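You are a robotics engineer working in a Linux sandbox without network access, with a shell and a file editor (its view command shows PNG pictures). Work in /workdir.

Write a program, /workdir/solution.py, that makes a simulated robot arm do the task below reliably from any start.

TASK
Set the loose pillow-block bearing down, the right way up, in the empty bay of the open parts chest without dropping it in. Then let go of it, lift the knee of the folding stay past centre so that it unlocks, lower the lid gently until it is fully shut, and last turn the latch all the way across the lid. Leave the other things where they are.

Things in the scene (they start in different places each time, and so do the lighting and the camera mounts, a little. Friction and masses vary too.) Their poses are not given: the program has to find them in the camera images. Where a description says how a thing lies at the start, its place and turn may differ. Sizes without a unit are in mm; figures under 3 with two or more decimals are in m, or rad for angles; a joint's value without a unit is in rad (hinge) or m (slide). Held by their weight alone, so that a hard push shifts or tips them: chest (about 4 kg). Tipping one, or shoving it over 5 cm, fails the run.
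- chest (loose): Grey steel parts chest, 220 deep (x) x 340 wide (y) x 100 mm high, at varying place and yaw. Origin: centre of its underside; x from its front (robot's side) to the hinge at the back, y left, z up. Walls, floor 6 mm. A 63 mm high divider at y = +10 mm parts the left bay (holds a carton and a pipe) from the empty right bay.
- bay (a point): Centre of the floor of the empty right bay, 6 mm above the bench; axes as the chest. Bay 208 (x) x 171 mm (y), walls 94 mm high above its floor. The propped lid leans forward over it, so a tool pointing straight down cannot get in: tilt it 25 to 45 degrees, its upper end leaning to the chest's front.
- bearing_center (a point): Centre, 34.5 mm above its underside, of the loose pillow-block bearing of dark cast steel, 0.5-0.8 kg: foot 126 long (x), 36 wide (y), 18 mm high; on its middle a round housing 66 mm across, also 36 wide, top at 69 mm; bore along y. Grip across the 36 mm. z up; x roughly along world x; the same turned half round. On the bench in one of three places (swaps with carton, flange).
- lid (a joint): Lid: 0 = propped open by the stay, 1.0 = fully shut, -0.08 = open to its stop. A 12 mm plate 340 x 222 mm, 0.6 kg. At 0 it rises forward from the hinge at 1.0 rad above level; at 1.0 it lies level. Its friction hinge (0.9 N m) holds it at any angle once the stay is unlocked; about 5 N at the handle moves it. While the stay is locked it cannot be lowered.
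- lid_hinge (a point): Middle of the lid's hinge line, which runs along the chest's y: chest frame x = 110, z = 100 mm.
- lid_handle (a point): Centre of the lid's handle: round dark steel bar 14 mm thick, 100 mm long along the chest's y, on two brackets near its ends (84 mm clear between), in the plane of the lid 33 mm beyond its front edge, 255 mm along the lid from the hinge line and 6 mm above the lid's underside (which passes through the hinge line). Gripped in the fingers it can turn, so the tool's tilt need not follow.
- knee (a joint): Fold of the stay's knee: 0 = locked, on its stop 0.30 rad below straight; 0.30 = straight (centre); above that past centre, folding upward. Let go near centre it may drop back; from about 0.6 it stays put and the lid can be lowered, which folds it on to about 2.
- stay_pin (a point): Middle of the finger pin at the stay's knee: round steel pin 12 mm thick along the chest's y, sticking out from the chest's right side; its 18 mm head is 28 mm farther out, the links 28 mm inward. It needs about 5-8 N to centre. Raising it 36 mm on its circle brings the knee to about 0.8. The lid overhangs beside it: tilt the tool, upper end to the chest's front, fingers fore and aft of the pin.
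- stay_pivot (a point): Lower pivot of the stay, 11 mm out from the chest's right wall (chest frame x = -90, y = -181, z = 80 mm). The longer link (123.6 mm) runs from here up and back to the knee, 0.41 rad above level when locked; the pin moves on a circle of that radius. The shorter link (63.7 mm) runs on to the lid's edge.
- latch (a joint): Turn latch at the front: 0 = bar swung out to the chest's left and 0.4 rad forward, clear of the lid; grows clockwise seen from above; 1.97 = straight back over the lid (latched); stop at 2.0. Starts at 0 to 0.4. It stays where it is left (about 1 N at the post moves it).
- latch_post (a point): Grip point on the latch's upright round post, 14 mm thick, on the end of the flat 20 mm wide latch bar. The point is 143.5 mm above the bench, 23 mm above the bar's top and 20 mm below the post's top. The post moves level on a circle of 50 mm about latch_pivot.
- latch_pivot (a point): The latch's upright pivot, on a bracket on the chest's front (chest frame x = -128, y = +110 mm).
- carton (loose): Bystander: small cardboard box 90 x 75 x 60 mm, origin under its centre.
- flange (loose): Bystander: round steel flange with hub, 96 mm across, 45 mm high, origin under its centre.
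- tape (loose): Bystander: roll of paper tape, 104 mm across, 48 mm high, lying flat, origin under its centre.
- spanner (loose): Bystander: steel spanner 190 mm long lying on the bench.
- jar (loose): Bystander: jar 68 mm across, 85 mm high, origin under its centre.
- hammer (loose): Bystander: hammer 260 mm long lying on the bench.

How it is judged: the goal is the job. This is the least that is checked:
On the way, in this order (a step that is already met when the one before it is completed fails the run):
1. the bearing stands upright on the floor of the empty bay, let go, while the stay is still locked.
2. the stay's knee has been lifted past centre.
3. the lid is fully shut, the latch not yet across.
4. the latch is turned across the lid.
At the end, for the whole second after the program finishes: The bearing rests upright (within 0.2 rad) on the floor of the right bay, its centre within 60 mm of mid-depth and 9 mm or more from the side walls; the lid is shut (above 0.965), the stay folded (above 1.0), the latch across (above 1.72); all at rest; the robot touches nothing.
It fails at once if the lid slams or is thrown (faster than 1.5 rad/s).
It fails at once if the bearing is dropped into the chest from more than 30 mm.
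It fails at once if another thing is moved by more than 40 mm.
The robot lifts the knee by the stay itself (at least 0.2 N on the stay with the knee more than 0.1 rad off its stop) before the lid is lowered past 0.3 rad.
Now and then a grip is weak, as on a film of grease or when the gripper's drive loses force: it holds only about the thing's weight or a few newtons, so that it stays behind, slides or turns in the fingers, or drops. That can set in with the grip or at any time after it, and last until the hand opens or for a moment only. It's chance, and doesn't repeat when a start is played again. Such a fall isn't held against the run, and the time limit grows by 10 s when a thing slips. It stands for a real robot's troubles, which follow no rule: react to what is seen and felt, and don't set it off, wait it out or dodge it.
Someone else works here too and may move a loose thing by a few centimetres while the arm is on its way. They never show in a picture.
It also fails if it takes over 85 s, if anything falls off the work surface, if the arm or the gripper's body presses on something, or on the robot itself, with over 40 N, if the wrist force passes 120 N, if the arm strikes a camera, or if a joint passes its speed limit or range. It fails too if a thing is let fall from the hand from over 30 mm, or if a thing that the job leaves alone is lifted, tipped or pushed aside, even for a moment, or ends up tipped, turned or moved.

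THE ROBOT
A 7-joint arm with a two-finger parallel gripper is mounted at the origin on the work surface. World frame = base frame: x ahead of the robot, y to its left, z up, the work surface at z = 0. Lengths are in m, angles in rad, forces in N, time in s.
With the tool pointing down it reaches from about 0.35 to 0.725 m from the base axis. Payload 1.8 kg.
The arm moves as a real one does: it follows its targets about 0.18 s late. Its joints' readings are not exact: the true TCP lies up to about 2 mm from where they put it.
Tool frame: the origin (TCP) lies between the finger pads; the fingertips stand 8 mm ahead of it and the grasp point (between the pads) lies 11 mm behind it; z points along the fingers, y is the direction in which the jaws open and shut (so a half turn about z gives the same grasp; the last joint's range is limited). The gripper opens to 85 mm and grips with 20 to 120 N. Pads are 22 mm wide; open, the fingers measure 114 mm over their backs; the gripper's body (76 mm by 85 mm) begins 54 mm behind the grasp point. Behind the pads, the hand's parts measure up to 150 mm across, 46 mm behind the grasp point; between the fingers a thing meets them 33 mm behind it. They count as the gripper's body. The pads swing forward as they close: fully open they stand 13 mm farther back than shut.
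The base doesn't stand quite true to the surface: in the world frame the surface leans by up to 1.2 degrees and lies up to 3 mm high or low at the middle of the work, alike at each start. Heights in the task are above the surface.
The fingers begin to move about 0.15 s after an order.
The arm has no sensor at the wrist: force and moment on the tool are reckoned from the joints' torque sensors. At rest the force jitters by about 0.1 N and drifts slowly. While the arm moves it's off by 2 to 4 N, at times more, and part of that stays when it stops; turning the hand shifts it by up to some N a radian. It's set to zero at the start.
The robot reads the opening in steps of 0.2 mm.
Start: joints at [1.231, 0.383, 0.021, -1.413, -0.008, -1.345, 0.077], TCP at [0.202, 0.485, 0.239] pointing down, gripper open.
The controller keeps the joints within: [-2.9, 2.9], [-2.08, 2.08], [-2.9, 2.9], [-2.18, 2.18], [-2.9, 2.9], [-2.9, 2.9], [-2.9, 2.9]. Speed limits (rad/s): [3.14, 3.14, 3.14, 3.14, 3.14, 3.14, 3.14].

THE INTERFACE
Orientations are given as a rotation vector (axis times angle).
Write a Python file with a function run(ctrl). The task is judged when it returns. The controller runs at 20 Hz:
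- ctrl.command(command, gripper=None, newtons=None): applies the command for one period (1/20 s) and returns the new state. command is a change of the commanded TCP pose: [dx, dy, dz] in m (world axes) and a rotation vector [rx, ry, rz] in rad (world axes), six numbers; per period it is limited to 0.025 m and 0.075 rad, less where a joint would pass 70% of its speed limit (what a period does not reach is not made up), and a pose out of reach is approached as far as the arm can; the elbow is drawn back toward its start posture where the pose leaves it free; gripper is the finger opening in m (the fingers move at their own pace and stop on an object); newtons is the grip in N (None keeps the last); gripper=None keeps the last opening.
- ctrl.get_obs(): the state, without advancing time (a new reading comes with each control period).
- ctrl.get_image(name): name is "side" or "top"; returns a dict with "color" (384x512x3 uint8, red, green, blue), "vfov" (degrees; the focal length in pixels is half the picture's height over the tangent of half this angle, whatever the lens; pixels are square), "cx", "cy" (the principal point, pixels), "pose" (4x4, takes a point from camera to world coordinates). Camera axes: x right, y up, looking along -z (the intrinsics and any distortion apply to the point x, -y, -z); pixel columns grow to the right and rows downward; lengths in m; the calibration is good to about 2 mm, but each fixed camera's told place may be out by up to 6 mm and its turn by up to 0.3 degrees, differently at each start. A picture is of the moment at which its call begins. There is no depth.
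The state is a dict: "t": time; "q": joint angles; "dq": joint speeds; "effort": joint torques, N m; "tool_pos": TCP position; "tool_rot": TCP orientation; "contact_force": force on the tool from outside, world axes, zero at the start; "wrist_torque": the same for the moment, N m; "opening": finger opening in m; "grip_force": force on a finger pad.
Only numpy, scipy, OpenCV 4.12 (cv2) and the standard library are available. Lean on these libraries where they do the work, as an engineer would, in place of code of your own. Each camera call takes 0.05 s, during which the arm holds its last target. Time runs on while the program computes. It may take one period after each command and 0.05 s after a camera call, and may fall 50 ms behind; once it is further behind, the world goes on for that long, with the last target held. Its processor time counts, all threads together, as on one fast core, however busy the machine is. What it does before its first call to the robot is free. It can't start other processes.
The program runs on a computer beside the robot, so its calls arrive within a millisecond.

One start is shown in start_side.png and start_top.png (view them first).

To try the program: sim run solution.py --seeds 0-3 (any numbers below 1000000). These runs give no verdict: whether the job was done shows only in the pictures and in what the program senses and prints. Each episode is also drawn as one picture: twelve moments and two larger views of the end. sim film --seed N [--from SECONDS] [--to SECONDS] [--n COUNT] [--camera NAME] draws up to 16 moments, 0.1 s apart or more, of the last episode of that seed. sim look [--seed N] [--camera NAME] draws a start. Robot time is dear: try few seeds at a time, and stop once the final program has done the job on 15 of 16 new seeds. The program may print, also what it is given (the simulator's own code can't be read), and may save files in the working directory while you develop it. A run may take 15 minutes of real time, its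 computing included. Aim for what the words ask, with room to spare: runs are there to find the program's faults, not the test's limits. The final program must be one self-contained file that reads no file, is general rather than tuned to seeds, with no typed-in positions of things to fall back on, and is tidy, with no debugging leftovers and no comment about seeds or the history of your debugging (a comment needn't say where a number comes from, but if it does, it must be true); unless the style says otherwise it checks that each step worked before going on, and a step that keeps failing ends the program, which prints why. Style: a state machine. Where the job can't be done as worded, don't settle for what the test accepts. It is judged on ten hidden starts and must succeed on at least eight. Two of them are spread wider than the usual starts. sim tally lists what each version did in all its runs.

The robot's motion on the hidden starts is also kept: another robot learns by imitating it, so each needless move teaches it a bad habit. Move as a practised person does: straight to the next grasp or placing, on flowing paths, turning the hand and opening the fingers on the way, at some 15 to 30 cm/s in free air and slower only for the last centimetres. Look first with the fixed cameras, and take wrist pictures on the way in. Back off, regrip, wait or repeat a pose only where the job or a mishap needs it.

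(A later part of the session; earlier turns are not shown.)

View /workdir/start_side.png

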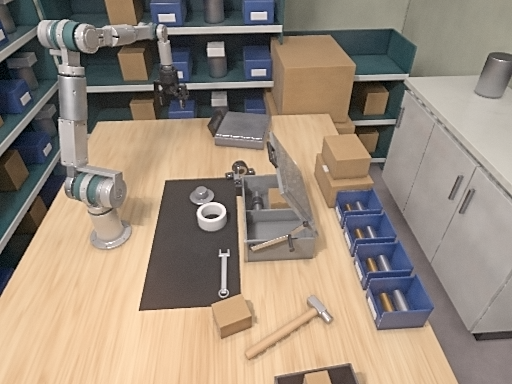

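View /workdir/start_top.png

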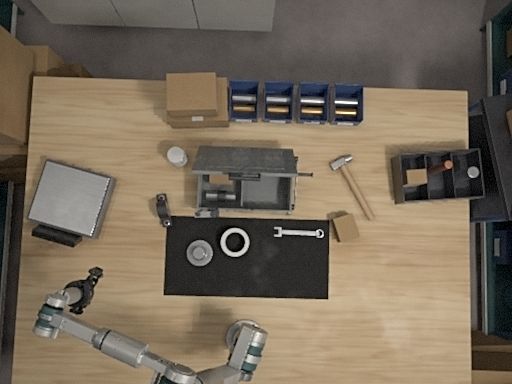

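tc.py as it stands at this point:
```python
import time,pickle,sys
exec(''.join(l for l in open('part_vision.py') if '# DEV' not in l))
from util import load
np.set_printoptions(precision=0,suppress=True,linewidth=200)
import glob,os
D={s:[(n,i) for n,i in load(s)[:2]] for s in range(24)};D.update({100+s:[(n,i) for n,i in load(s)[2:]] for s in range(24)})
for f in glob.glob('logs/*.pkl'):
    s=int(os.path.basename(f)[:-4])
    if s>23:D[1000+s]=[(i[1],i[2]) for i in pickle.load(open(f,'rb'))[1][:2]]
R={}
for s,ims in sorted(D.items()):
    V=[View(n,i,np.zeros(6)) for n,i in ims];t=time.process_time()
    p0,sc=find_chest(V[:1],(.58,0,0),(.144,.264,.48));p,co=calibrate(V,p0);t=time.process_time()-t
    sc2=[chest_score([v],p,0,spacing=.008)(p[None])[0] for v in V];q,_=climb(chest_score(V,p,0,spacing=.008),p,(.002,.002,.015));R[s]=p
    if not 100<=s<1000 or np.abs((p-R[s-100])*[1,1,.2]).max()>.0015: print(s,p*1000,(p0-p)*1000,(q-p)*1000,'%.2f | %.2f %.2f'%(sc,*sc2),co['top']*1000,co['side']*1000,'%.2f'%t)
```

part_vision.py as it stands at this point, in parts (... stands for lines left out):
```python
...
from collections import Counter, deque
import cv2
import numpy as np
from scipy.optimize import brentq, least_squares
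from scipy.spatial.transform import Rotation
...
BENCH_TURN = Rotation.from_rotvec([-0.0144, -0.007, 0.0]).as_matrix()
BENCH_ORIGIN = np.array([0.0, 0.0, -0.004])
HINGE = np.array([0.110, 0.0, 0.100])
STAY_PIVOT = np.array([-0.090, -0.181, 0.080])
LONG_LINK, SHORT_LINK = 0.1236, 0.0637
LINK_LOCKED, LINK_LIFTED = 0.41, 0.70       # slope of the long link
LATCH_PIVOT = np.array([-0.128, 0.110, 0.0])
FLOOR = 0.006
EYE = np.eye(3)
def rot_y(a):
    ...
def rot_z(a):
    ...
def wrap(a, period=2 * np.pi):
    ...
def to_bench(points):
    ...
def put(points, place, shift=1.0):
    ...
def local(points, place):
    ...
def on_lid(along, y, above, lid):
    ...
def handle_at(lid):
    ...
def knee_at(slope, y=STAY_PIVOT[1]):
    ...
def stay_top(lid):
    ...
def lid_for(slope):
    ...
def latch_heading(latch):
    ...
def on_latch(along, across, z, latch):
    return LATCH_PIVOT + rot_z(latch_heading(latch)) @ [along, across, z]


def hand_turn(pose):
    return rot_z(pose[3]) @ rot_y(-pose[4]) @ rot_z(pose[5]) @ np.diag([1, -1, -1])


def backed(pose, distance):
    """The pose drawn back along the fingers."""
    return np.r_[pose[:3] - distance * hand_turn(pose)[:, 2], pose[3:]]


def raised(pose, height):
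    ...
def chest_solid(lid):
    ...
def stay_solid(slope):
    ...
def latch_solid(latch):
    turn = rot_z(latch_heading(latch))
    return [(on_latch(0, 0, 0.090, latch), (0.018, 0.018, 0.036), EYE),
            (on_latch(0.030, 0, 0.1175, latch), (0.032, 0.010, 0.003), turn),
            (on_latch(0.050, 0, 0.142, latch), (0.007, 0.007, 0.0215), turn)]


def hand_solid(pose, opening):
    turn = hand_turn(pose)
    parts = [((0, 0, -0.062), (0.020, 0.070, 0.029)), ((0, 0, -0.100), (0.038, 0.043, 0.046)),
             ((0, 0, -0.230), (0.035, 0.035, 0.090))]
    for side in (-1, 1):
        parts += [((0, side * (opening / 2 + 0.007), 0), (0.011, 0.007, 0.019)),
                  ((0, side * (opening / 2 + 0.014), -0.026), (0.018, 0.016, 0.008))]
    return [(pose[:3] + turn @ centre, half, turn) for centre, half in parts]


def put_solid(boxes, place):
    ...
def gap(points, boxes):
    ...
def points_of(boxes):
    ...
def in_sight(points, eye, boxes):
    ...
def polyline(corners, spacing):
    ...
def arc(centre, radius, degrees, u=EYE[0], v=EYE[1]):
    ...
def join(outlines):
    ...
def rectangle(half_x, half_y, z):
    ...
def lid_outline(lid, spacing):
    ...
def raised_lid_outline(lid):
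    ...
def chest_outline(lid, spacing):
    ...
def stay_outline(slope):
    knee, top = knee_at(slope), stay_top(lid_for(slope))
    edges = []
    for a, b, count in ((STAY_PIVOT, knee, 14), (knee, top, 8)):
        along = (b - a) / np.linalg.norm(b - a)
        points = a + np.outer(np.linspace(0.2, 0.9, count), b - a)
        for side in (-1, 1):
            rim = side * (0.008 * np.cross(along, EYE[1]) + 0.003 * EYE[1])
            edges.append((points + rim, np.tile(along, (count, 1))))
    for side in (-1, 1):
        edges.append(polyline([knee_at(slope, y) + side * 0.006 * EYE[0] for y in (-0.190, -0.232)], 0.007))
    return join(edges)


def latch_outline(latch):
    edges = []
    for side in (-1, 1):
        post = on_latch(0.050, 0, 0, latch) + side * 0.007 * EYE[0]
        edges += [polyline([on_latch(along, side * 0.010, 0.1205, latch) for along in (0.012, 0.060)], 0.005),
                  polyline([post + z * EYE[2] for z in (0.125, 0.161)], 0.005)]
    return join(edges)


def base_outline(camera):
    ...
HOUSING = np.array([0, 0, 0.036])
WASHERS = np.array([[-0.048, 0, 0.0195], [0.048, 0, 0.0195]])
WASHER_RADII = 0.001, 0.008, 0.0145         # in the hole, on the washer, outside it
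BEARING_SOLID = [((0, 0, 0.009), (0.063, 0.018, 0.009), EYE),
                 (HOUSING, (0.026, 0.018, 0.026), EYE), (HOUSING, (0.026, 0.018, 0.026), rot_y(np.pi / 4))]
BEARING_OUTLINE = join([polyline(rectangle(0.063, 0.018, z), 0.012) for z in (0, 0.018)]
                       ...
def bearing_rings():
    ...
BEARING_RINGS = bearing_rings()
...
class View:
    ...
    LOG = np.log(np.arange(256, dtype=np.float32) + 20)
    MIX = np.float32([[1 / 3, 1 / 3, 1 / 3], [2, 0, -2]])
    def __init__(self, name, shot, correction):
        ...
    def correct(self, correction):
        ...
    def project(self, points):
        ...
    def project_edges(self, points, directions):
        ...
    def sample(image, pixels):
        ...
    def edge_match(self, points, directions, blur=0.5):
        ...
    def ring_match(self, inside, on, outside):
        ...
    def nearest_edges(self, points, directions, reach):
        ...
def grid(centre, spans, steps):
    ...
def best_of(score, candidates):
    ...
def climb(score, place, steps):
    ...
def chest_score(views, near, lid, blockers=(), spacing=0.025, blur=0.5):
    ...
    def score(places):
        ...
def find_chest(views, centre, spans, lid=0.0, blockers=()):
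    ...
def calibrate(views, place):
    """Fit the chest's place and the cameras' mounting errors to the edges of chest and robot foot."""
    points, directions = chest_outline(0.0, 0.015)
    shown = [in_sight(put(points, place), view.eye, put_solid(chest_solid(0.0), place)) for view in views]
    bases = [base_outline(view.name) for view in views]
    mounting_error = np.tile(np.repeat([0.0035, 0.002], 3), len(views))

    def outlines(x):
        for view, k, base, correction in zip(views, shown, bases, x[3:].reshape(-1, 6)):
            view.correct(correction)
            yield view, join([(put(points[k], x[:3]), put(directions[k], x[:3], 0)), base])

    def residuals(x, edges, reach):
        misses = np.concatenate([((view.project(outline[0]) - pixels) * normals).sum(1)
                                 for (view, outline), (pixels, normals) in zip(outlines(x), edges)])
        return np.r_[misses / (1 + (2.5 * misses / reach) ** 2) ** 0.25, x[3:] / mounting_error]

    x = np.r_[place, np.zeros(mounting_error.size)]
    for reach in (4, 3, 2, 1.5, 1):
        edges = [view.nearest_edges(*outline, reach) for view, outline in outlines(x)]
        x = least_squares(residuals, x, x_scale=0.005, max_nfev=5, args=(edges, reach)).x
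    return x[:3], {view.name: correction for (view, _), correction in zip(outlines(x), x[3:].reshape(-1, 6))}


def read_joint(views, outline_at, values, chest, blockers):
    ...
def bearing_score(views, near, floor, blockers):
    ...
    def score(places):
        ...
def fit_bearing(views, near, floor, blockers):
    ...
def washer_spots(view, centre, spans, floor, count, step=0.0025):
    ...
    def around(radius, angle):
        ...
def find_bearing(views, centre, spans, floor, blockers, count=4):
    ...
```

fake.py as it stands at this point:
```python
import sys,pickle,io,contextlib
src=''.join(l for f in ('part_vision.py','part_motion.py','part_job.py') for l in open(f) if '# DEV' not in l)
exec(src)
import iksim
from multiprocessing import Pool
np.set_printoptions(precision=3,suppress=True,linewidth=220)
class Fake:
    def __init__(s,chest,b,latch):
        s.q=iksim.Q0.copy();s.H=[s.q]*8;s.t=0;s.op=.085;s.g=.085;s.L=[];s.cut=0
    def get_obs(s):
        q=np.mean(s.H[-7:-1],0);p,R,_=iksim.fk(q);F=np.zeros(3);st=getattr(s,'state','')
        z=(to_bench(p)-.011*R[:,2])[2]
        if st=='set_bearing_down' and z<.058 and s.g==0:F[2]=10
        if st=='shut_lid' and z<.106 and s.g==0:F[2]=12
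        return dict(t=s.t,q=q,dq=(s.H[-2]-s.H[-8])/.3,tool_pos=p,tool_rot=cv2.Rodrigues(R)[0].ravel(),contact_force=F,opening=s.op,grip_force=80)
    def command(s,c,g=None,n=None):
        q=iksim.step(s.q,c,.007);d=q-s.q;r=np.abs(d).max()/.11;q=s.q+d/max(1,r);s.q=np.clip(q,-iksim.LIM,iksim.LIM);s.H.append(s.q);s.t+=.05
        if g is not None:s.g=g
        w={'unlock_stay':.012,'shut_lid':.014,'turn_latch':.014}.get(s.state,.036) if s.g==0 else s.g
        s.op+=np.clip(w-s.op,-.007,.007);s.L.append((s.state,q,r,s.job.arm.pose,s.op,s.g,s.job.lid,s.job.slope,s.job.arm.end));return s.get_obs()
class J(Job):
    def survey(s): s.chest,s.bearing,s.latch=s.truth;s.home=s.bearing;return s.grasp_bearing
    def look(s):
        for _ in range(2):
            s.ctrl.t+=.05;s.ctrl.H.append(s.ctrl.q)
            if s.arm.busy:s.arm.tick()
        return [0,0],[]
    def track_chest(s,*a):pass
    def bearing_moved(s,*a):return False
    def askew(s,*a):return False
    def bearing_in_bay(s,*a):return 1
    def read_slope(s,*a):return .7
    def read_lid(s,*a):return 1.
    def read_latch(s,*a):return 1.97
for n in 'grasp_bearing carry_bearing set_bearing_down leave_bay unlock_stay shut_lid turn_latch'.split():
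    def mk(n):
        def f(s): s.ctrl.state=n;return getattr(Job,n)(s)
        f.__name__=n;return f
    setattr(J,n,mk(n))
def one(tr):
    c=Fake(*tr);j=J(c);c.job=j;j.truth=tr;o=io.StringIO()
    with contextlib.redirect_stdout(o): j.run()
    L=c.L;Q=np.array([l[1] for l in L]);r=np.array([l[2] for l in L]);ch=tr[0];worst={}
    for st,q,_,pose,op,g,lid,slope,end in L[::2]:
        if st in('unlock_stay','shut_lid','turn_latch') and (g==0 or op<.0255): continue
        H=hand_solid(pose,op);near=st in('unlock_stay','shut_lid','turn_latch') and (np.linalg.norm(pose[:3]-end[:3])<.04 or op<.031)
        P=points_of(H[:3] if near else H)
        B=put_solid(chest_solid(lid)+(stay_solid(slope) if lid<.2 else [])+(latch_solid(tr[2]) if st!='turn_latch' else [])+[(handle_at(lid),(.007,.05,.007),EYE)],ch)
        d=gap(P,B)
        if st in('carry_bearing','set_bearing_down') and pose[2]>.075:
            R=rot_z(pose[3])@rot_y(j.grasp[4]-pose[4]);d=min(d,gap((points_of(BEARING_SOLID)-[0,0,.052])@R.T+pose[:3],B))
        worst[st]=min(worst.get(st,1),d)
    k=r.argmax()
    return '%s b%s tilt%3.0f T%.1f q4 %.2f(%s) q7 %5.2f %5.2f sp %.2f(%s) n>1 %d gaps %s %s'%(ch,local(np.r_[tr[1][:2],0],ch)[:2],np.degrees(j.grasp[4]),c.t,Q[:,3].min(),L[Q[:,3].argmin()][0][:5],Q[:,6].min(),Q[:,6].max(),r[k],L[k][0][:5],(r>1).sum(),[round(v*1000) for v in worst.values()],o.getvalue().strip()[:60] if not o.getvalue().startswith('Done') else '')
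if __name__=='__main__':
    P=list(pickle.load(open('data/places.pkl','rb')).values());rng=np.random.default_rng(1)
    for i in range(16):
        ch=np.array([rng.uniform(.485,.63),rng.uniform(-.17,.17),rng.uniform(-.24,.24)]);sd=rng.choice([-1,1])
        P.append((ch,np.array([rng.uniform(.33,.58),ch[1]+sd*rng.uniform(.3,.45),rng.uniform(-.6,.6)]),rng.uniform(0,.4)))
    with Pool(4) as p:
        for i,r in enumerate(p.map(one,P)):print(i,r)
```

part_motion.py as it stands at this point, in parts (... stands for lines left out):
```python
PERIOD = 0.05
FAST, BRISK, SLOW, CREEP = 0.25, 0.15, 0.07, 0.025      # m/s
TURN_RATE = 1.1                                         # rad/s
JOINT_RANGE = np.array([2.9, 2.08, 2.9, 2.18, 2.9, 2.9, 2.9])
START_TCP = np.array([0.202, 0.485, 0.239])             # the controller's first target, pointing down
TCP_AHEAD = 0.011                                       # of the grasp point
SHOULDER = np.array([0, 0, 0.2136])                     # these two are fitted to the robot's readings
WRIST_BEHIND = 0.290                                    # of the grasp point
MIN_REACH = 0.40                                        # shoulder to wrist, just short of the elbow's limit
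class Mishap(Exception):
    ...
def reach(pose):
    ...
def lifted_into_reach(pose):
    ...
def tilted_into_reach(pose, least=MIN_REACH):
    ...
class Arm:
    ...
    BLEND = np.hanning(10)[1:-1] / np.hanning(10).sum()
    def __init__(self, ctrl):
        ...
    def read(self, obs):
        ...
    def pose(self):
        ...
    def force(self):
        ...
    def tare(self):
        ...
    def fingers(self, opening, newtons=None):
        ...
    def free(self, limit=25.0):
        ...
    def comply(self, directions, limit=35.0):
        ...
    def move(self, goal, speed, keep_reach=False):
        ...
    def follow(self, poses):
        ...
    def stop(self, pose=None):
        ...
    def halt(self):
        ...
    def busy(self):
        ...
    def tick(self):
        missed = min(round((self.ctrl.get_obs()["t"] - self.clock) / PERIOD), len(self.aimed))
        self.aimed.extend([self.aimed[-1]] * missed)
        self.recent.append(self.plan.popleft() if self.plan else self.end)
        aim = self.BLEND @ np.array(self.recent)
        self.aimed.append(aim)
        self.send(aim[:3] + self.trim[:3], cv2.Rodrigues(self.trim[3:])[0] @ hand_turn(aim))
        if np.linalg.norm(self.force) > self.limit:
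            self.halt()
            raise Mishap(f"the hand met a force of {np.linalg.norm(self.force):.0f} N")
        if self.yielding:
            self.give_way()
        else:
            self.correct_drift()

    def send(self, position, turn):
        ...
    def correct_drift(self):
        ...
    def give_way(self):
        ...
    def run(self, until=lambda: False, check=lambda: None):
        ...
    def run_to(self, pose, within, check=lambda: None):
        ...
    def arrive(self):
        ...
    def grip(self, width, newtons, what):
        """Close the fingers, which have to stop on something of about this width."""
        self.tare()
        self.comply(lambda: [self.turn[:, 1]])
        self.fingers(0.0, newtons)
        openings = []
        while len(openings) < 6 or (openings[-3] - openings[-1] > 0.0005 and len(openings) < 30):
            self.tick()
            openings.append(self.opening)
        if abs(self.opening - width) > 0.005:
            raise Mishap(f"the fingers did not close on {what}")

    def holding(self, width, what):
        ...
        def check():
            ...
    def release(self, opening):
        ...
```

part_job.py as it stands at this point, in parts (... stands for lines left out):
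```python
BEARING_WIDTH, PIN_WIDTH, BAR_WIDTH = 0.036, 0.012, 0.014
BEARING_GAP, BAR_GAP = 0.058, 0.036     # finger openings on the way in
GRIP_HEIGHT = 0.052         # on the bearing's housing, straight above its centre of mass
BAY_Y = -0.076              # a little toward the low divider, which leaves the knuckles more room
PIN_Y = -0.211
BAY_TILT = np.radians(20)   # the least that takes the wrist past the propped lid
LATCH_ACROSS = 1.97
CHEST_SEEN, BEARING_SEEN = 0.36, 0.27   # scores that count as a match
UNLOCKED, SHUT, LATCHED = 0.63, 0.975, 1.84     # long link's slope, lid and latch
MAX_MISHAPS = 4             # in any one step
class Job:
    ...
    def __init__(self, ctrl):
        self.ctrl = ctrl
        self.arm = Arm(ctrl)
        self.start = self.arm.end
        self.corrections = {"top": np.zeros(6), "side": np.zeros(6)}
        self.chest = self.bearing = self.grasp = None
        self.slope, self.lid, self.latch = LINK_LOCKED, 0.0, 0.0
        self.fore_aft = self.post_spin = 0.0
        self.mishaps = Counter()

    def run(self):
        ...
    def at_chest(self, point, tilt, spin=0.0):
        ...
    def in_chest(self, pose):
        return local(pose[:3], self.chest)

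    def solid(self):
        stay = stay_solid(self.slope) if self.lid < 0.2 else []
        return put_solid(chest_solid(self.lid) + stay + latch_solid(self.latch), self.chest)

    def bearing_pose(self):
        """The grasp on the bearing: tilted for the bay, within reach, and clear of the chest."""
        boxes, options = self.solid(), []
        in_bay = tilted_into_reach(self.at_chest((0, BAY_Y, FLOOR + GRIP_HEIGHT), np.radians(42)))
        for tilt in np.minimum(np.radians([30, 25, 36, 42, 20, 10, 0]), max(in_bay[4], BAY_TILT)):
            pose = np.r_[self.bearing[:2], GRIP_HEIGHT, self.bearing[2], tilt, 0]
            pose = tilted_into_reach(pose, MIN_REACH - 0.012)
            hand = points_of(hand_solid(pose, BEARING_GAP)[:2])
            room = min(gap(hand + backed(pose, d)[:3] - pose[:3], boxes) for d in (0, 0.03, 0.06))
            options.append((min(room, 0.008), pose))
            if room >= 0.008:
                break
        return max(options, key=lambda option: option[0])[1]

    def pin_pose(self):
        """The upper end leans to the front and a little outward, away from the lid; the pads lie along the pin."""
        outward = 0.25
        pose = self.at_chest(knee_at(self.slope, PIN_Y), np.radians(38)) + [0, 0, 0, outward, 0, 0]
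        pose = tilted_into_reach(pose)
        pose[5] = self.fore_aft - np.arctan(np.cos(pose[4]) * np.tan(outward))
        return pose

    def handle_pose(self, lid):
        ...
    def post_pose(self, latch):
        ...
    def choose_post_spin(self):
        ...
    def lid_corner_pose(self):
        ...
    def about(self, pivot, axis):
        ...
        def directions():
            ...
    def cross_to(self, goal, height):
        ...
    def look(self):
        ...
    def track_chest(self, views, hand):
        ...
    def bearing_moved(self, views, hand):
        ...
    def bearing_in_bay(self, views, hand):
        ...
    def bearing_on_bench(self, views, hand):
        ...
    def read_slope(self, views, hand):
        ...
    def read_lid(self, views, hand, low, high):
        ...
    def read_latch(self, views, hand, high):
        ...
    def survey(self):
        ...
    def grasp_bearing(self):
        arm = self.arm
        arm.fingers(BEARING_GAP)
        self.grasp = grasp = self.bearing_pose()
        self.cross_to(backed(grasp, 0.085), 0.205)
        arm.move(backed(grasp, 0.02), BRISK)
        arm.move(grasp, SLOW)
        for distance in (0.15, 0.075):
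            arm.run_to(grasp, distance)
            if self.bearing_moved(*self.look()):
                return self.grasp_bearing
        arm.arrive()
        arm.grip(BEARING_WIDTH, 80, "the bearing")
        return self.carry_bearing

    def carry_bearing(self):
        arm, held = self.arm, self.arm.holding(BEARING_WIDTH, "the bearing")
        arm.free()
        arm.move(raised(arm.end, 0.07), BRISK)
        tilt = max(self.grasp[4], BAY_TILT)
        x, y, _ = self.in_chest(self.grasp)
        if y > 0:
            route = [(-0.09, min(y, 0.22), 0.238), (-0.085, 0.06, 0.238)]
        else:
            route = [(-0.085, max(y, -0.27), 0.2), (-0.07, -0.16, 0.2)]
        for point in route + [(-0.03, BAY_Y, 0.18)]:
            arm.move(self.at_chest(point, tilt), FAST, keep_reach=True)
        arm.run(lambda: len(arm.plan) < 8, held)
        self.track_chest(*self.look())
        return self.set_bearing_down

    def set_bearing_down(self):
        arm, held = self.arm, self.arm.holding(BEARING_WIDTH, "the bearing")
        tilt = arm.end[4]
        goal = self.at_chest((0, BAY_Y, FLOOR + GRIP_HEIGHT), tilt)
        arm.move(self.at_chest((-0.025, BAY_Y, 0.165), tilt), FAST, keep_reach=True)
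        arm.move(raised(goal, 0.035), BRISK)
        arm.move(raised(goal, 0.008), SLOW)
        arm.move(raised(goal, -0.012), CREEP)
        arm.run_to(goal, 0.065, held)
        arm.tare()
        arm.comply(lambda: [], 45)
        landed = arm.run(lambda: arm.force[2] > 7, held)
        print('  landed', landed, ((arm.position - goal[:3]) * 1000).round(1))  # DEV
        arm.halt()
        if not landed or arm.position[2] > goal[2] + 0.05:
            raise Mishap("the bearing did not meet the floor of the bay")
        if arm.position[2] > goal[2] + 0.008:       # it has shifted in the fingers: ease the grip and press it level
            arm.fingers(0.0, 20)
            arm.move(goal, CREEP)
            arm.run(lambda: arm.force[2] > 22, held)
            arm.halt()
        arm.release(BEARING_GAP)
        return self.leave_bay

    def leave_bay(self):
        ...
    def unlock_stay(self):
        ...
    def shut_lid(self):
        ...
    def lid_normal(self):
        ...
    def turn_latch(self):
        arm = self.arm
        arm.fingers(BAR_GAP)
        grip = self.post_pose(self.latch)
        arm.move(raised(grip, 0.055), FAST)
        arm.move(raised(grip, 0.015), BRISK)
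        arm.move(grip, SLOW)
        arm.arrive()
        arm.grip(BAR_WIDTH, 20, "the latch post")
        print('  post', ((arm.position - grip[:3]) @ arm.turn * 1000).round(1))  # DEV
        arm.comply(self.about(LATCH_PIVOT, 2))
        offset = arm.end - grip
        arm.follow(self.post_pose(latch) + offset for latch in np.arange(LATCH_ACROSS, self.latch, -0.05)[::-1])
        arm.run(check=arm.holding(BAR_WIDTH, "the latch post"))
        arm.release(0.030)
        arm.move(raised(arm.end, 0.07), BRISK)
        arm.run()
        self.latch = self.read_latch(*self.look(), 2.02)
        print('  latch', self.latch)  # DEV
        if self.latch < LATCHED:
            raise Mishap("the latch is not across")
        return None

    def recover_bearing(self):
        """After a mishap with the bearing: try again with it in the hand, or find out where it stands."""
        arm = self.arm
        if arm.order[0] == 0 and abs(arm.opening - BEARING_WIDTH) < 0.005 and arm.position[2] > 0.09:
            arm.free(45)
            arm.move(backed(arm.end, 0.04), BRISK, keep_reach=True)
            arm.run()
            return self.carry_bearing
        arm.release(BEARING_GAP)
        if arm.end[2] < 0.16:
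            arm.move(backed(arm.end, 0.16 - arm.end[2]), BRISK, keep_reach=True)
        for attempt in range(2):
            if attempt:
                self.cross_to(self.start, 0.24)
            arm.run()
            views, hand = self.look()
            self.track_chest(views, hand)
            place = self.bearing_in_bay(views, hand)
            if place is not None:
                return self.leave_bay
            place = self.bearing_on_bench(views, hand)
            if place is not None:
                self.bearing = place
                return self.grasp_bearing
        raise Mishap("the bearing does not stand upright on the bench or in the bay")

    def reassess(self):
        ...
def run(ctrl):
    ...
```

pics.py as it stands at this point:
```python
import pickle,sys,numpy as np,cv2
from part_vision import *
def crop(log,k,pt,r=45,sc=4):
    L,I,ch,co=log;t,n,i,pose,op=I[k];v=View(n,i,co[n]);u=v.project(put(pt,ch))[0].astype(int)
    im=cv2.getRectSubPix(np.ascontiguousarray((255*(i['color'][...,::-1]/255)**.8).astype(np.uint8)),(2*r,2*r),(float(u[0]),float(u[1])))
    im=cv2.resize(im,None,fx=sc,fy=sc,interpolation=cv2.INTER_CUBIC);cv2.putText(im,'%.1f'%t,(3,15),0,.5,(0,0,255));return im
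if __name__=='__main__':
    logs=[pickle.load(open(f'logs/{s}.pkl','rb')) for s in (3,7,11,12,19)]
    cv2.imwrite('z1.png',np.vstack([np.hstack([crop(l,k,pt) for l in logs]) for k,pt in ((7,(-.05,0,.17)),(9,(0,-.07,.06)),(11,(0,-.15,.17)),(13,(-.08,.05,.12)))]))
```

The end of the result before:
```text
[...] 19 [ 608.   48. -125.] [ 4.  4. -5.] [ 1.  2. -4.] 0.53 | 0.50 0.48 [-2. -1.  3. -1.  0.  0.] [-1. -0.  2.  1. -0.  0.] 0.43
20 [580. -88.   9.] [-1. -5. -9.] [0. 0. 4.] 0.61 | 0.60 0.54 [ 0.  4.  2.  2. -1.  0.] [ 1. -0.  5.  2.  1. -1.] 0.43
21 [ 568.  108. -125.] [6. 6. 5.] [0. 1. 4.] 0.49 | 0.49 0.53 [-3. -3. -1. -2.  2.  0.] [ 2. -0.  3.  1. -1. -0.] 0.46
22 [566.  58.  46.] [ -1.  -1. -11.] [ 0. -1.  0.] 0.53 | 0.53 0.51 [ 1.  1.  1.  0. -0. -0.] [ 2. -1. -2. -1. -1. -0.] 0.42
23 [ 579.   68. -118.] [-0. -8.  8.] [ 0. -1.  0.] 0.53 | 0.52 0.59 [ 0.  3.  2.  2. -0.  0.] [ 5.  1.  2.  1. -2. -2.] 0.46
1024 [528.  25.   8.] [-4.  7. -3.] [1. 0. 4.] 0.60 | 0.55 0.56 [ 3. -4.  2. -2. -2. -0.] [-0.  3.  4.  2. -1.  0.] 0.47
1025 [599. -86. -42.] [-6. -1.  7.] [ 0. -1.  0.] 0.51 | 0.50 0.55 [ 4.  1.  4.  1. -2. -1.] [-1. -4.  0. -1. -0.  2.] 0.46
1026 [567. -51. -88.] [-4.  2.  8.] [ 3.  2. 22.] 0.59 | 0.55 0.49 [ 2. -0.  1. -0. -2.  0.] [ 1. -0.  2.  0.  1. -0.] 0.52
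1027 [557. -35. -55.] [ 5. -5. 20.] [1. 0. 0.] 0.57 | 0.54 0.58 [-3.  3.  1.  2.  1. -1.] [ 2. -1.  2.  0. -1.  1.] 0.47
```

```bash
cd /workdir; cat > t4.py <<'E'
import time,pickle,sys
exec(''.join(l for l in open('part_vision.py') if '# DEV' not in l))
np.set_printoptions(precision=0,suppress=True,linewidth=200)
ims=[(i[1],i[2]) for i in pickle.load(open('logs/26.pkl','rb'))[1][:2]]
T=[]
for dy in (-.02,0,.02,.04):
    V=[View(n,i,np.zeros(6)) for n,i in ims]
    p0,sc=find_chest(V[:1],(.58,0,0),(.144,.264,.48));print(p0*1000,find_chest(V[1:],p0,(.024,.024,.06))[0]*1000)
    p,co=calibrate(V,p0+[0,0,dy]);print(p*1000,['%.2f'%chest_score([v],p,0,spacing=.008)(p[None])[0] for v in V],co['side']*1000)
    if dy in (0,.04):
      col=[]
      for v,(n,i) in zip(V,ims):
        P=put(chest_outline(0,.012)[0],p);P=P[in_sight(P,v.eye,put_solid(chest_solid(0),p))];u=v.project(put((0,0,.11),p))[0].astype(int)-65
        im=cv2.resize(i['color'][u[1]:u[1]+130,u[0]:u[0]+130,::-1],None,fx=6,fy=6,interpolation=cv2.INTER_CUBIC)
        for q in (v.project(P)-u+.5)*6-.5: cv2.circle(im,tuple(np.round(q).astype(int)),1,(0,0,255),-1)
        col.append(im)
      T.append(np.vstack(col))
cv2.imwrite('z1.png',np.hstack(T))
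E
python3 t4.py
```

View /workdir/z1.png

```text
[564. -49. -80.] [570. -52. -60.]
[567. -51. -88.] ['0.55', '0.49'] [ 1. -1.  2.  0.  1. -0.]
[564. -49. -80.] [570. -52. -60.]
[567. -51. -88.] ['0.55', '0.49'] [ 1. -0.  2.  0.  1. -0.]
[564. -49. -80.] [570. -52. -60.]
[570. -51. -64.] ['0.56', '0.54'] [-0. -1.  2.  1.  0. -1.]
[564. -49. -80.] [570. -52. -60.]
[570. -51. -64.] ['0.56', '0.54'] [-1. -1.  1.  1.  0. -1.]
```

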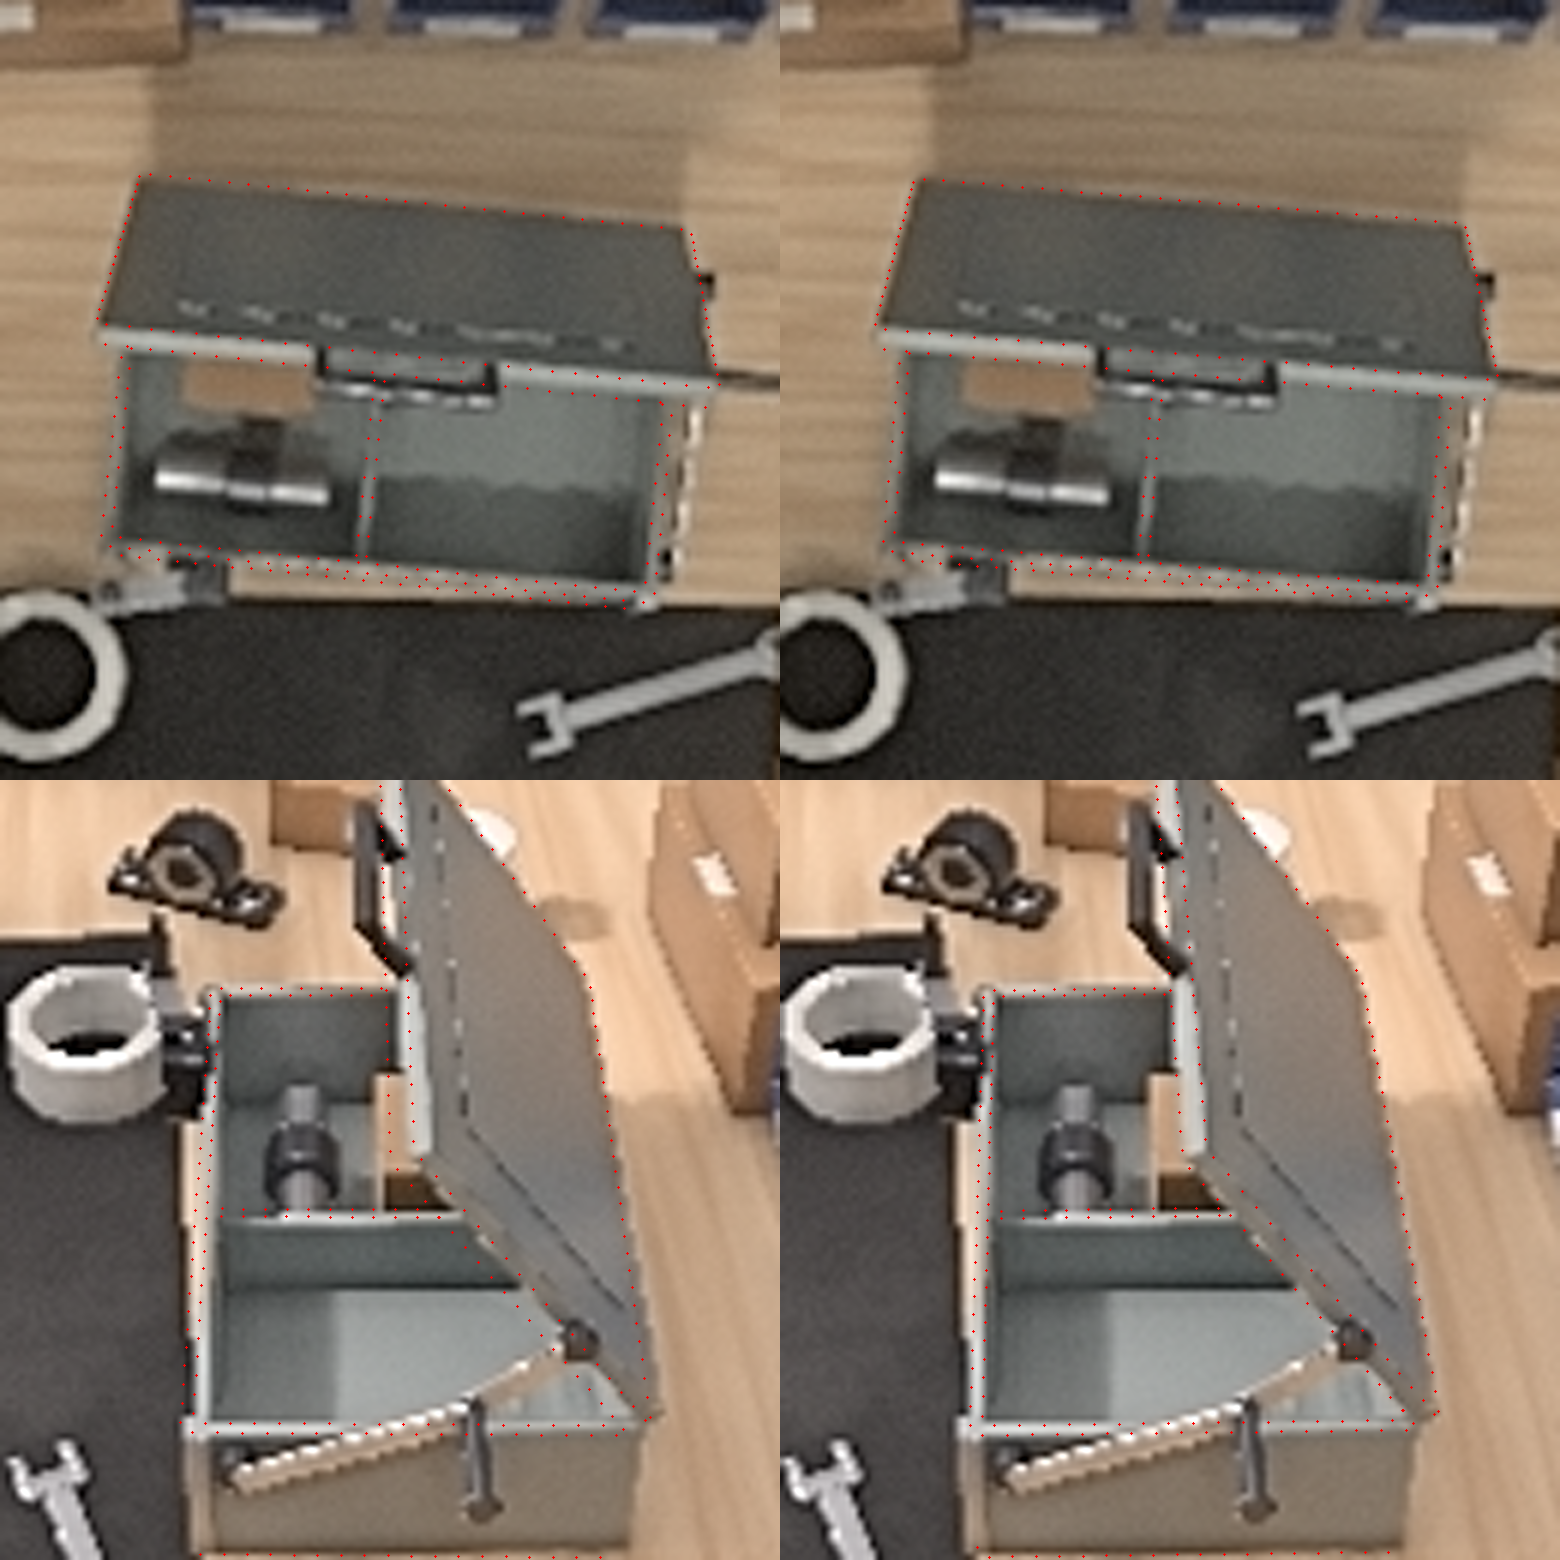

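```bash
cd /workdir; python3 - <<'E'
s=open('part_vision.py').read()
a=s.index('    parts = [((0, 0, -0.062)');b=s.index('    return [(pose[:3] + turn @ centre')
s=s[:a]+'''    parts = [((0, 0, -0.072), (0.016, 0.068, 0.018)), ((0, 0, -0.112), (0.038, 0.038, 0.038))]
    for side in (-1, 1):
        parts += [((0, side * (opening / 2 + 0.018), -0.040), (0.015, 0.014, 0.014)),
                  ((0, side * (opening / 2 + 0.007), -0.004), (0.011, 0.007, 0.023))]
    parts.append(((0, 0, -0.235), (0.033, 0.033, 0.085)))
'''+s[b:]
s=s.replace('''def hand_solid(pose, opening):
''','''def hand_solid(pose, opening):
    """Knuckles, body, fingers and, last, the wrist."""
''')
s=s.replace('''    for reach in (4, 3, 2, 1.5, 1):
        edges = [view.nearest_edges(*outline, reach) for view, outline in outlines(x)]
''','''    for reach in (4, 3, 2, 1.5, 1, 1):
        if reach < 2:       # the cameras agree by now, so a search can undo a lock on a neighbouring edge
            score = chest_score(views, x[:3], 0.0, spacing=0.015)
            x[:3], _ = best_of(score, grid(x[:3], (0.006, 0.006, 0.03), (0.002, 0.002, 0.01)))
        edges = [view.nearest_edges(*outline, reach) for view, outline in outlines(x)]
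''').replace("for reach in (4, 3, 2, 1.5, 1, 1):\n        if reach < 2:","for reach in (4, 3, 2, 1.5, 1, 1):\n        if reach == 1.5:")
s=s.replace('''def backed(''','''def leaned(pose, angle):
    """The pose rolled about its heading; a positive angle takes the upper end to the right."""
    turn = Rotation.from_rotvec(angle * rot_z(pose[3])[:, 0]).as_matrix() @ hand_turn(pose)
    yaw, tilt = np.arctan2(turn[1, 2], turn[0, 2]), np.arccos(-turn[2, 2])
    rest = rot_y(tilt) @ rot_z(-yaw) @ turn
    return np.r_[pose[:3], yaw, tilt, np.arctan2(rest[1, 0], rest[0, 0])]


def backed(''')
s=s.replace('''    edges = []
    for side in (-1, 1):
        post = on_latch(0.050, 0, 0, latch) + side * 0.007 * EYE[0]
''','''    edges = [arc(on_latch(0.050, 0, 0.1635, latch), 0.007, np.r_[50:131:16])]
    for side in (-1, 1):
        post = on_latch(0.050, 0, 0, latch) + side * 0.007 * EYE[0]
''')
open('part_vision.py','w').write(s)

s=open('part_motion.py').read()
s=s.replace('''        if abs(self.opening - width) > 0.005:''','''        self.halt()
        if abs(self.opening - width) > 0.005:''')
open('part_motion.py','w').write(s)

s=open('part_job.py').read()
a=s.index('        if arm.position[2] > goal[2] + 0.008');b=s.index('        arm.release(BEARING_GAP)\n        return self.leave')
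s=s[:a]+s[b:]
a=s.index('    def bearing_pose');b=s.index('    def pin_pose')
s=s[:a]+'''    def plan_grasp(self):
        """The grasp on the bearing, tilted for the bay and leaned away if the chest is close, and that tilt."""
        boxes, options = self.solid(), []
        in_bay = tilted_into_reach(self.at_chest((0, BAY_Y, FLOOR + GRIP_HEIGHT), np.radians(38)))
        away = -np.sign(self.in_chest(np.r_[self.bearing[:2], 0])[1])
        for lean in np.radians([0, 6, 12]):
            for tilt in np.minimum(np.radians([30, 24, 38]), max(in_bay[4], BAY_TILT)):
                square = np.r_[self.bearing[:2], GRIP_HEIGHT, self.bearing[2], tilt, 0]
                square = tilted_into_reach(square, MIN_REACH - 0.012)
                pose = leaned(square, away * lean) if lean else square
                way = [(backed(pose, d), BEARING_GAP) for d in (0, 0.025, 0.05, 0.075)]
                way += [(raised(pose, d), BEARING_WIDTH) for d in (0.03, 0.06, LIFT)]
                room = min(gap(points_of(hand_solid(*step)[:-1]), boxes) for step in way)
                if room > 0.006:
                    return pose, square[4]
                options.append((room, pose, square[4]))
        return max(options, key=lambda option: option[0])[1:]

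'''+s[b:]
s=s.replace("self.grasp = grasp = self.bearing_pose()","grasp, self.tilt = self.plan_grasp()\n        print('  grasp', grasp.round(2), round(np.degrees(self.tilt)))  # DEV").replace("self.bearing = self.grasp = None","self.bearing = self.tilt = None")
s=s.replace('''        arm.move(raised(arm.end, 0.07), BRISK)
        tilt = max(self.grasp[4], BAY_TILT)
        x, y, _ = self.in_chest(self.grasp)
''','''        if arm.end[2] < 0.09:
            arm.move(raised(arm.end, LIFT), BRISK)
        tilt = max(self.tilt, BAY_TILT)
        y = self.in_chest(arm.end)[1]
''').replace("BAY_Y = ","LIFT = 0.08                 # straight up, before the bearing is carried off\nBAY_Y = ",1)
s=s.replace("self.read_latch(*self.look(), 2.02)","self.read_latch(*self.look(), 2.02)")
open('part_job.py','w').write(s)
s=open('fake.py').read()
s=s.replace("j.grasp[4]","j.tilt").replace("H[:3] if near","H[:2]+H[-1:] if near").replace('''    with Pool''','''    if len(sys.argv)>1:
        P=[]
        for i in range(24):
            ch=np.array([rng.uniform(.54,.62),rng.uniform(-.05,.05),rng.uniform(-.15,.15)]);sd=rng.choice([-1,1]);y=rng.uniform(.225,.26)+(sd<0)*.015
            P.append((ch,np.r_[put((rng.uniform(-.16,-.04),sd*y,0),ch)[0,:2],ch[2]+rng.uniform(-.5,.5)],rng.uniform(0,.4)))
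    with Pool''').replace("R=rot_z(pose[3])@rot_y(j.tilt-pose[4]);","R=hand_turn(pose)@hand_turn([0,0,0,0,j.tilt,0]).T;").replace("'%s b%s tilt%3.0f","'%s b%s %.2f lean %.2f tilt%3.0f").replace("[:2],np.degrees","[:2],tr[1][2]-ch[2],[l[8][5] for l in L if l[0]=='grasp_bearing'][-1],np.degrees")
open('fake.py','w').write(s)
E
python3 tc.py | awk '{print}' | cut -c1-90; OMP_NUM_THREADS=1 python3 fake.py tight; cat > t5.py <<'E'
import pickle
exec(open('part_vision.py').read())
for s in (0,7,11,12,19,3,8,24,25,26,27):
    L,I,ch,co=pickle.load(open(f'logs/{s}.pkl','rb'));print(s)
    V=[View(i[1],i[2],co[i[1]]) for i in I[-2:]];hand=hand_solid(I[-1][3],I[-1][4])
    for v in (V,V[1:]): read_joint(v,latch_outline,np.arange(0,2.02,.03),ch,hand)
E
python3 t5.py | paste - - -
```

```text
0 [595. -29. -41.] [ 3.  3. -4.] [-1.  1.  0.] 0.58 | 0.56 0.56 [-2. -2.  3. -1.  1.  0.] 
1 [593.  -9. 136.] [-6. 12. -1.] [0. 1. 4.] 0.58 | 0.56 0.59 [ 2. -5.  3. -3. -2. -1.] [ 0
2 [ 591.  -94. -118.] [ 7. -0. -2.] [0. 0. 0.] 0.57 | 0.56 0.55 [-5.  1.  2. -0.  1.  1.] 
3 [547. -39.  26.] [  4.  -5. -11.] [ 1.  1. -4.] 0.61 | 0.56 0.58 [-2.  3.  1.  2.  0. -0
4 [ 613.  -37. -122.] [ -4.  -2. -18.] [ 1.  0. -8.] 0.59 | 0.57 0.50 [ 2.  1.  4.  0. -2.
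5 [584. 135. -61.] [-0.  0.  1.] [0. 1. 4.] 0.59 | 0.56 0.59 [ 0.  0.  2. -0. -0.  1.] [ 1
6 [ 553. -127.  -40.] [-4. -7. 35.] [0. 0. 0.] 0.55 | 0.58 0.59 [-0.  4.  0.  2. -1. -1.] 
7 [561. -43. -81.] [ 1. -4.  6.] [ 1. -1.  0.] 0.56 | 0.55 0.56 [ 0.  3.  2.  1.  0. -0.] 
8 [ 514.    3. -134.] [ 0. -2. -1.] [ 1. -0.  0.] 0.61 | 0.59 0.50 [-1.  2.  1.  1. -1.  0
9 [592.  63. -77.] [ 8. -0. -3.] [0. 1. 0.] 0.57 | 0.53 0.55 [-4. -1. -0. -0.  2.  1.] [ 4
10 [ 612.  -53. -103.] [-2. -0.  3.] [0. 0. 0.] 0.56 | 0.56 0.52 [-0. -0.  3. -0. -1.  1.]
11 [ 600.  -48. -137.] [-8. -4. -3.] [0. 0. 0.] 0.59 | 0.57 0.51 [ 4.  2.  4.  1. -2. -0.]
12 [568.  -3. -89.] [ 2.  2. -6.] [-1.  0.  7.] 0.57 | 0.53 0.48 [-2. -1.  2. -1. -0.  1.]
13 [529.  59. -72.] [5. 3. 2.] [ 0. -2.  7.] 0.59 | 0.56 0.52 [-3. -1.  1. -1.  1.  0.] [ 
14 [570. -18. 111.] [-2.  2. -1.] [0. 0. 0.] 0.56 | 0.53 0.58 [ 1. -1.  2. -0. -1. -0.] [ 
15 [ 600.   45. -136.] [-2.  3.  6.] [ 0.  0. -4.] 0.53 | 0.51 0.52 [ 0. -1.  0. -1. -1. -
16 [609.  53. -42.] [-4. -7. -8.] [0. 1. 0.] 0.57 | 0.55 0.50 [ 1.  4.  2.  2. -2.  1.] [-
17 [555. -26. -36.] [-8.  6. -4.] [0. 0. 0.] 0.60 | 0.58 0.57 [ 3. -2.  1. -2. -2.  0.] [ 
18 [578.  70.  67.] [1. 2. 8.] [0. 0. 4.] 0.62 | 0.59 0.56 [-1. -1.  3. -1. -0.  0.] [ 1. 
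19 [ 608.   48. -126.] [ 4.  4. -4.] [ 0.  2. -4.] 0.53 | 0.50 0.48 [-2. -1.  2. -1.  0.  
20 [580. -88.   9.] [-1. -5. -9.] [0. 0. 4.] 0.61 | 0.60 0.54 [ 0.  4.  2.  2. -1.  0.] [ 
21 [ 569.  108. -126.] [5. 6. 6.] [-0.  1.  4.] 0.49 | 0.48 0.53 [-3. -3. -1. -2.  2.  0.]
22 [566.  59.  45.] [ -2.  -2. -10.] [ 0. -1.  0.] 0.53 | 0.53 0.51 [ 1.  1.  1.  0. -0. -
23 [ 579.   68. -117.] [-1. -8.  7.] [ 0. -1.  0.] 0.53 | 0.52 0.59 [ 0.  3.  2.  2. -0.  
1024 [529.  25.   5.] [-5.  6.  0.] [ 1. -1.  0.] 0.60 | 0.56 0.56 [ 2. -3.  3. -2. -2.  0
1025 [599. -86. -42.] [-6. -1.  7.] [0. 0. 0.] 0.51 | 0.50 0.55 [ 3.  1.  4.  1. -2. -1.] 
1026 [570. -50. -64.] [ -7.   1. -16.] [1. 1. 0.] 0.59 | 0.56 0.54 [ 3. -0.  3. -1. -3.  1
1027 [557. -35. -55.] [ 5. -5. 20.] [1. 0. 0.] 0.57 | 0.53 0.59 [-3.  3.  1.  2.  1. -1.] 
0 [0.587 0.034 0.068] b[-0.116  0.241] -0.39 lean 0.00 tilt 30 T24.3 q4 -1.94(leave) q7 -0.51  2.72 sp 0.56(carry) n>1 0 gaps [17, 15, 19, 20, 19, 18, 36] 
1 [ 0.563 -0.019 -0.056] b[-0.043 -0.26 ] 0.27 lean 0.00 tilt 30 T25.7 q4 -1.99(leave) q7 -1.60  2.72 sp 0.85(grasp) n>1 0 gaps [15, 12, 16, 20, 20, 21, 35] 
2 [0.601 0.01  0.125] b[-0.151  0.243] -0.01 lean 0.00 tilt 24 T24.4 q4 -2.13(grasp) q7 -0.58  2.72 sp 0.44(unloc) n>1 0 gaps [10, 9, 17, 20, 19, 18, 36] 
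3 [0.551 0.001 0.086] b[-0.068  0.235] 0.03 lean 0.40 tilt 30 T24.4 q4 -2.06(grasp) q7 -0.87  2.70 sp 0.72(carry) n>1 0 gaps [7, 7, 19, 20, 19, 18, 36] 
4 [ 0.617 -0.01  -0.061] b[-0.072  0.229] -0.31 lean 0.40 tilt 30 T24.5 q4 -1.88(leave) q7 -0.32  2.74 sp 0.54(unloc) n>1 0 gaps [9, 13, 18, 20, 19, 18, 36] 
5 [ 0.559  0.034 -0.033] b[-0.085  0.259] 0.19 lean 0.00 tilt 30 T24.1 q4 -2.04(leave) q7 -0.31  2.71 sp 0.69(unloc) n>1 0 gaps [8, 8, 18, 20, 19, 18, 35] 
6 [ 0.565 -0.01   0.132] b[-0.069  0.26 ] -0.14 lean 0.00 tilt 30 T24.2 q4 -2.09(grasp) q7 -0.98  2.71 sp 0.67(carry) n>1 0 gaps [25, 21, 18, 20, 19, 18, 36] 
7 [ 0.57  -0.012  0.001] b[-0.101 -0.241] 0.47 lean 0.00 tilt 30 T25.9 q4 -1.96(leave) q7 -1.85  2.72 sp 1.07(grasp) n>1 4 gaps [22, 11, 17, 20, 19, 18, 36] 
8 [ 0.6   -0.006 -0.087] b[-0.124 -0.241] 0.50 lean 0.00 tilt 30 T26.1 q4 -1.90(leave) q7 -1.84  2.74 sp 1.12(grasp) n>1 6 gaps [22, 9, 17, 20, 19, 18, 35] 
9 [0.608 0.011 0.092] b[-0.116  0.247] 0.26 lean 0.20 tilt 32 T24.7 q4 -2.13(grasp) q7 -0.66  2.72 sp 0.52(carry) n>1 0 gaps [5, 4, 19, 20, 20, 21, 32] 
10 [ 0.576 -0.013 -0.007] b[-0.093  0.233] -0.11 lean 0.40 tilt 30 T24.1 q4 -1.96(leave) q7 -0.58  2.71 sp 0.56(carry) n>1 0 gaps [7, 7, 18, 20, 19, 18, 35] 
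11 [0.588 0.036 0.07 ] b[-0.125 -0.261] 0.28 lean 0.00 tilt 30 T25.9 q4 -1.91(leave) q7 -1.74  2.73 sp 0.99(grasp) n>1 0 gaps [22, 23, 16, 20, 20, 21, 33] 
12 [0.546 0.046 0.012] b[-0.087  0.244] -0.47 lean 0.00 tilt 30 T24.4 q4 -2.06(leave) q7 -0.38  2.71 sp 0.68(unloc) n>1 0 gaps [19, 19, 19, 20, 20, 21, 32] 
13 [ 0.594  0.007 -0.102] b[-0.141  0.258] 0.01 lean 0.00 tilt 30 T24.3 q4 -1.96(leave) q7 -0.20  2.73 sp 0.64(unloc) n>1 0 gaps [23, 22, 18, 20, 19, 18, 36] 
14 [ 0.597 -0.022 -0.11 ] b[-0.137 -0.246] 0.04 lean 0.00 tilt 30 T26.1 q4 -2.06(grasp) q7 -1.54  2.75 sp 0.75(grasp) n>1 0 gaps [21, 29, 17, 20, 19, 18, 36] 
15 [0.617 0.045 0.089] b[-0.059 -0.264] 0.44 lean 0.00 tilt 30 T26.0 q4 -1.84(leave) q7 -1.58  2.74 sp 0.91(grasp) n>1 0 gaps [22, 24, 17, 20, 19, 18, 36] 
16 [ 0.549 -0.014 -0.122] b[-0.128  0.234] -0.21 lean 0.00 tilt 30 T24.4 q4 -2.06(leave) q7 -0.32  2.71 sp 0.70(unloc) n>1 0 gaps [6, 4, 18, 20, 20, 21, 32] 
17 [0.599 0.015 0.032] b[-0.108  0.226] 0.19 lean 0.48 tilt 24 T24.4 q4 -1.94(grasp) q7 -0.41  2.73 sp 0.52(unloc) n>1 0 gaps [-1, -1, 18, 20, 19, 18, 36] 
18 [ 0.571 -0.048 -0.125] b[-0.104 -0.255] 0.38 lean 0.00 tilt 30 T25.9 q4 -1.96(leave) q7 -1.82  2.72 sp 1.22(grasp) n>1 6 gaps [21, 24, 16, 20, 20, 21, 32] 
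19 [ 0.542  0.033 -0.131] b[-0.044 -0.243] 0.25 lean -0.40 tilt 30 T25.6 q4 -2.07(leave) q7 -1.57  2.75 sp 1.25(grasp) n>1 7 gaps [6, 14, 16, 20, 21, 21, 36] 
20 [ 0.551 -0.011 -0.048] b[-0.15  -0.255] 0.43 lean 0.00 tilt 30 T25.6 q4 -2.02(leave) q7 -2.02  2.70 sp 1.27(grasp) n>1 7 gaps [21, 24, 16, 20, 21, 21, 33] 
21 [ 0.549 -0.039 -0.01 ] b[-0.084  0.228] 0.12 lean 0.48 tilt 24 T24.5 q4 -2.02(grasp) q7 -0.64  2.71 sp 0.53(unloc) n>1 0 gaps [0, 9, 18, 20, 20, 21, 32] 
22 [0.605 0.029 0.125] b[-0.14  -0.264] -0.48 lean 0.00 tilt 30 T26.0 q4 -1.99(grasp) q7 -0.93  2.72 sp 0.56(grasp) n>1 0 gaps [22, 24, 16, 20, 20, 21, 33] 
23 [0.617 0.015 0.134] b[-0.069  0.237] -0.43 lean 0.00 tilt 30 T24.4 q4 -1.86(carry) q7 -0.67  2.72 sp 0.56(carry) n>1 0 gaps [13, 13, 19, 20, 20, 20, 36] 
0	    joint 2.01 score 0.62	    joint 2.01 score 0.66
7	    joint 1.89 score 0.46	    joint 1.98 score 0.51
11	    joint 2.01 score 0.53	    joint 2.01 score 0.51
12	    joint 1.89 score 0.52	    joint 1.95 score 0.48
19	    joint 1.98 score 0.54	    joint 1.98 score 0.54
3	    joint 1.98 score 0.60	    joint 1.98 score 0.61
8	    joint 2.01 score 0.46	    joint 2.01 score 0.44
24	    joint 1.92 score 0.65	    joint 1.92 score 0.64
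25	    joint 2.01 score 0.48	    joint 2.01 score 0.48
26	    joint 1.95 score 0.43	    joint 1.95 score 0.46
27	    joint 1.92 score 0.51	    joint 1.92 score 0.51
```

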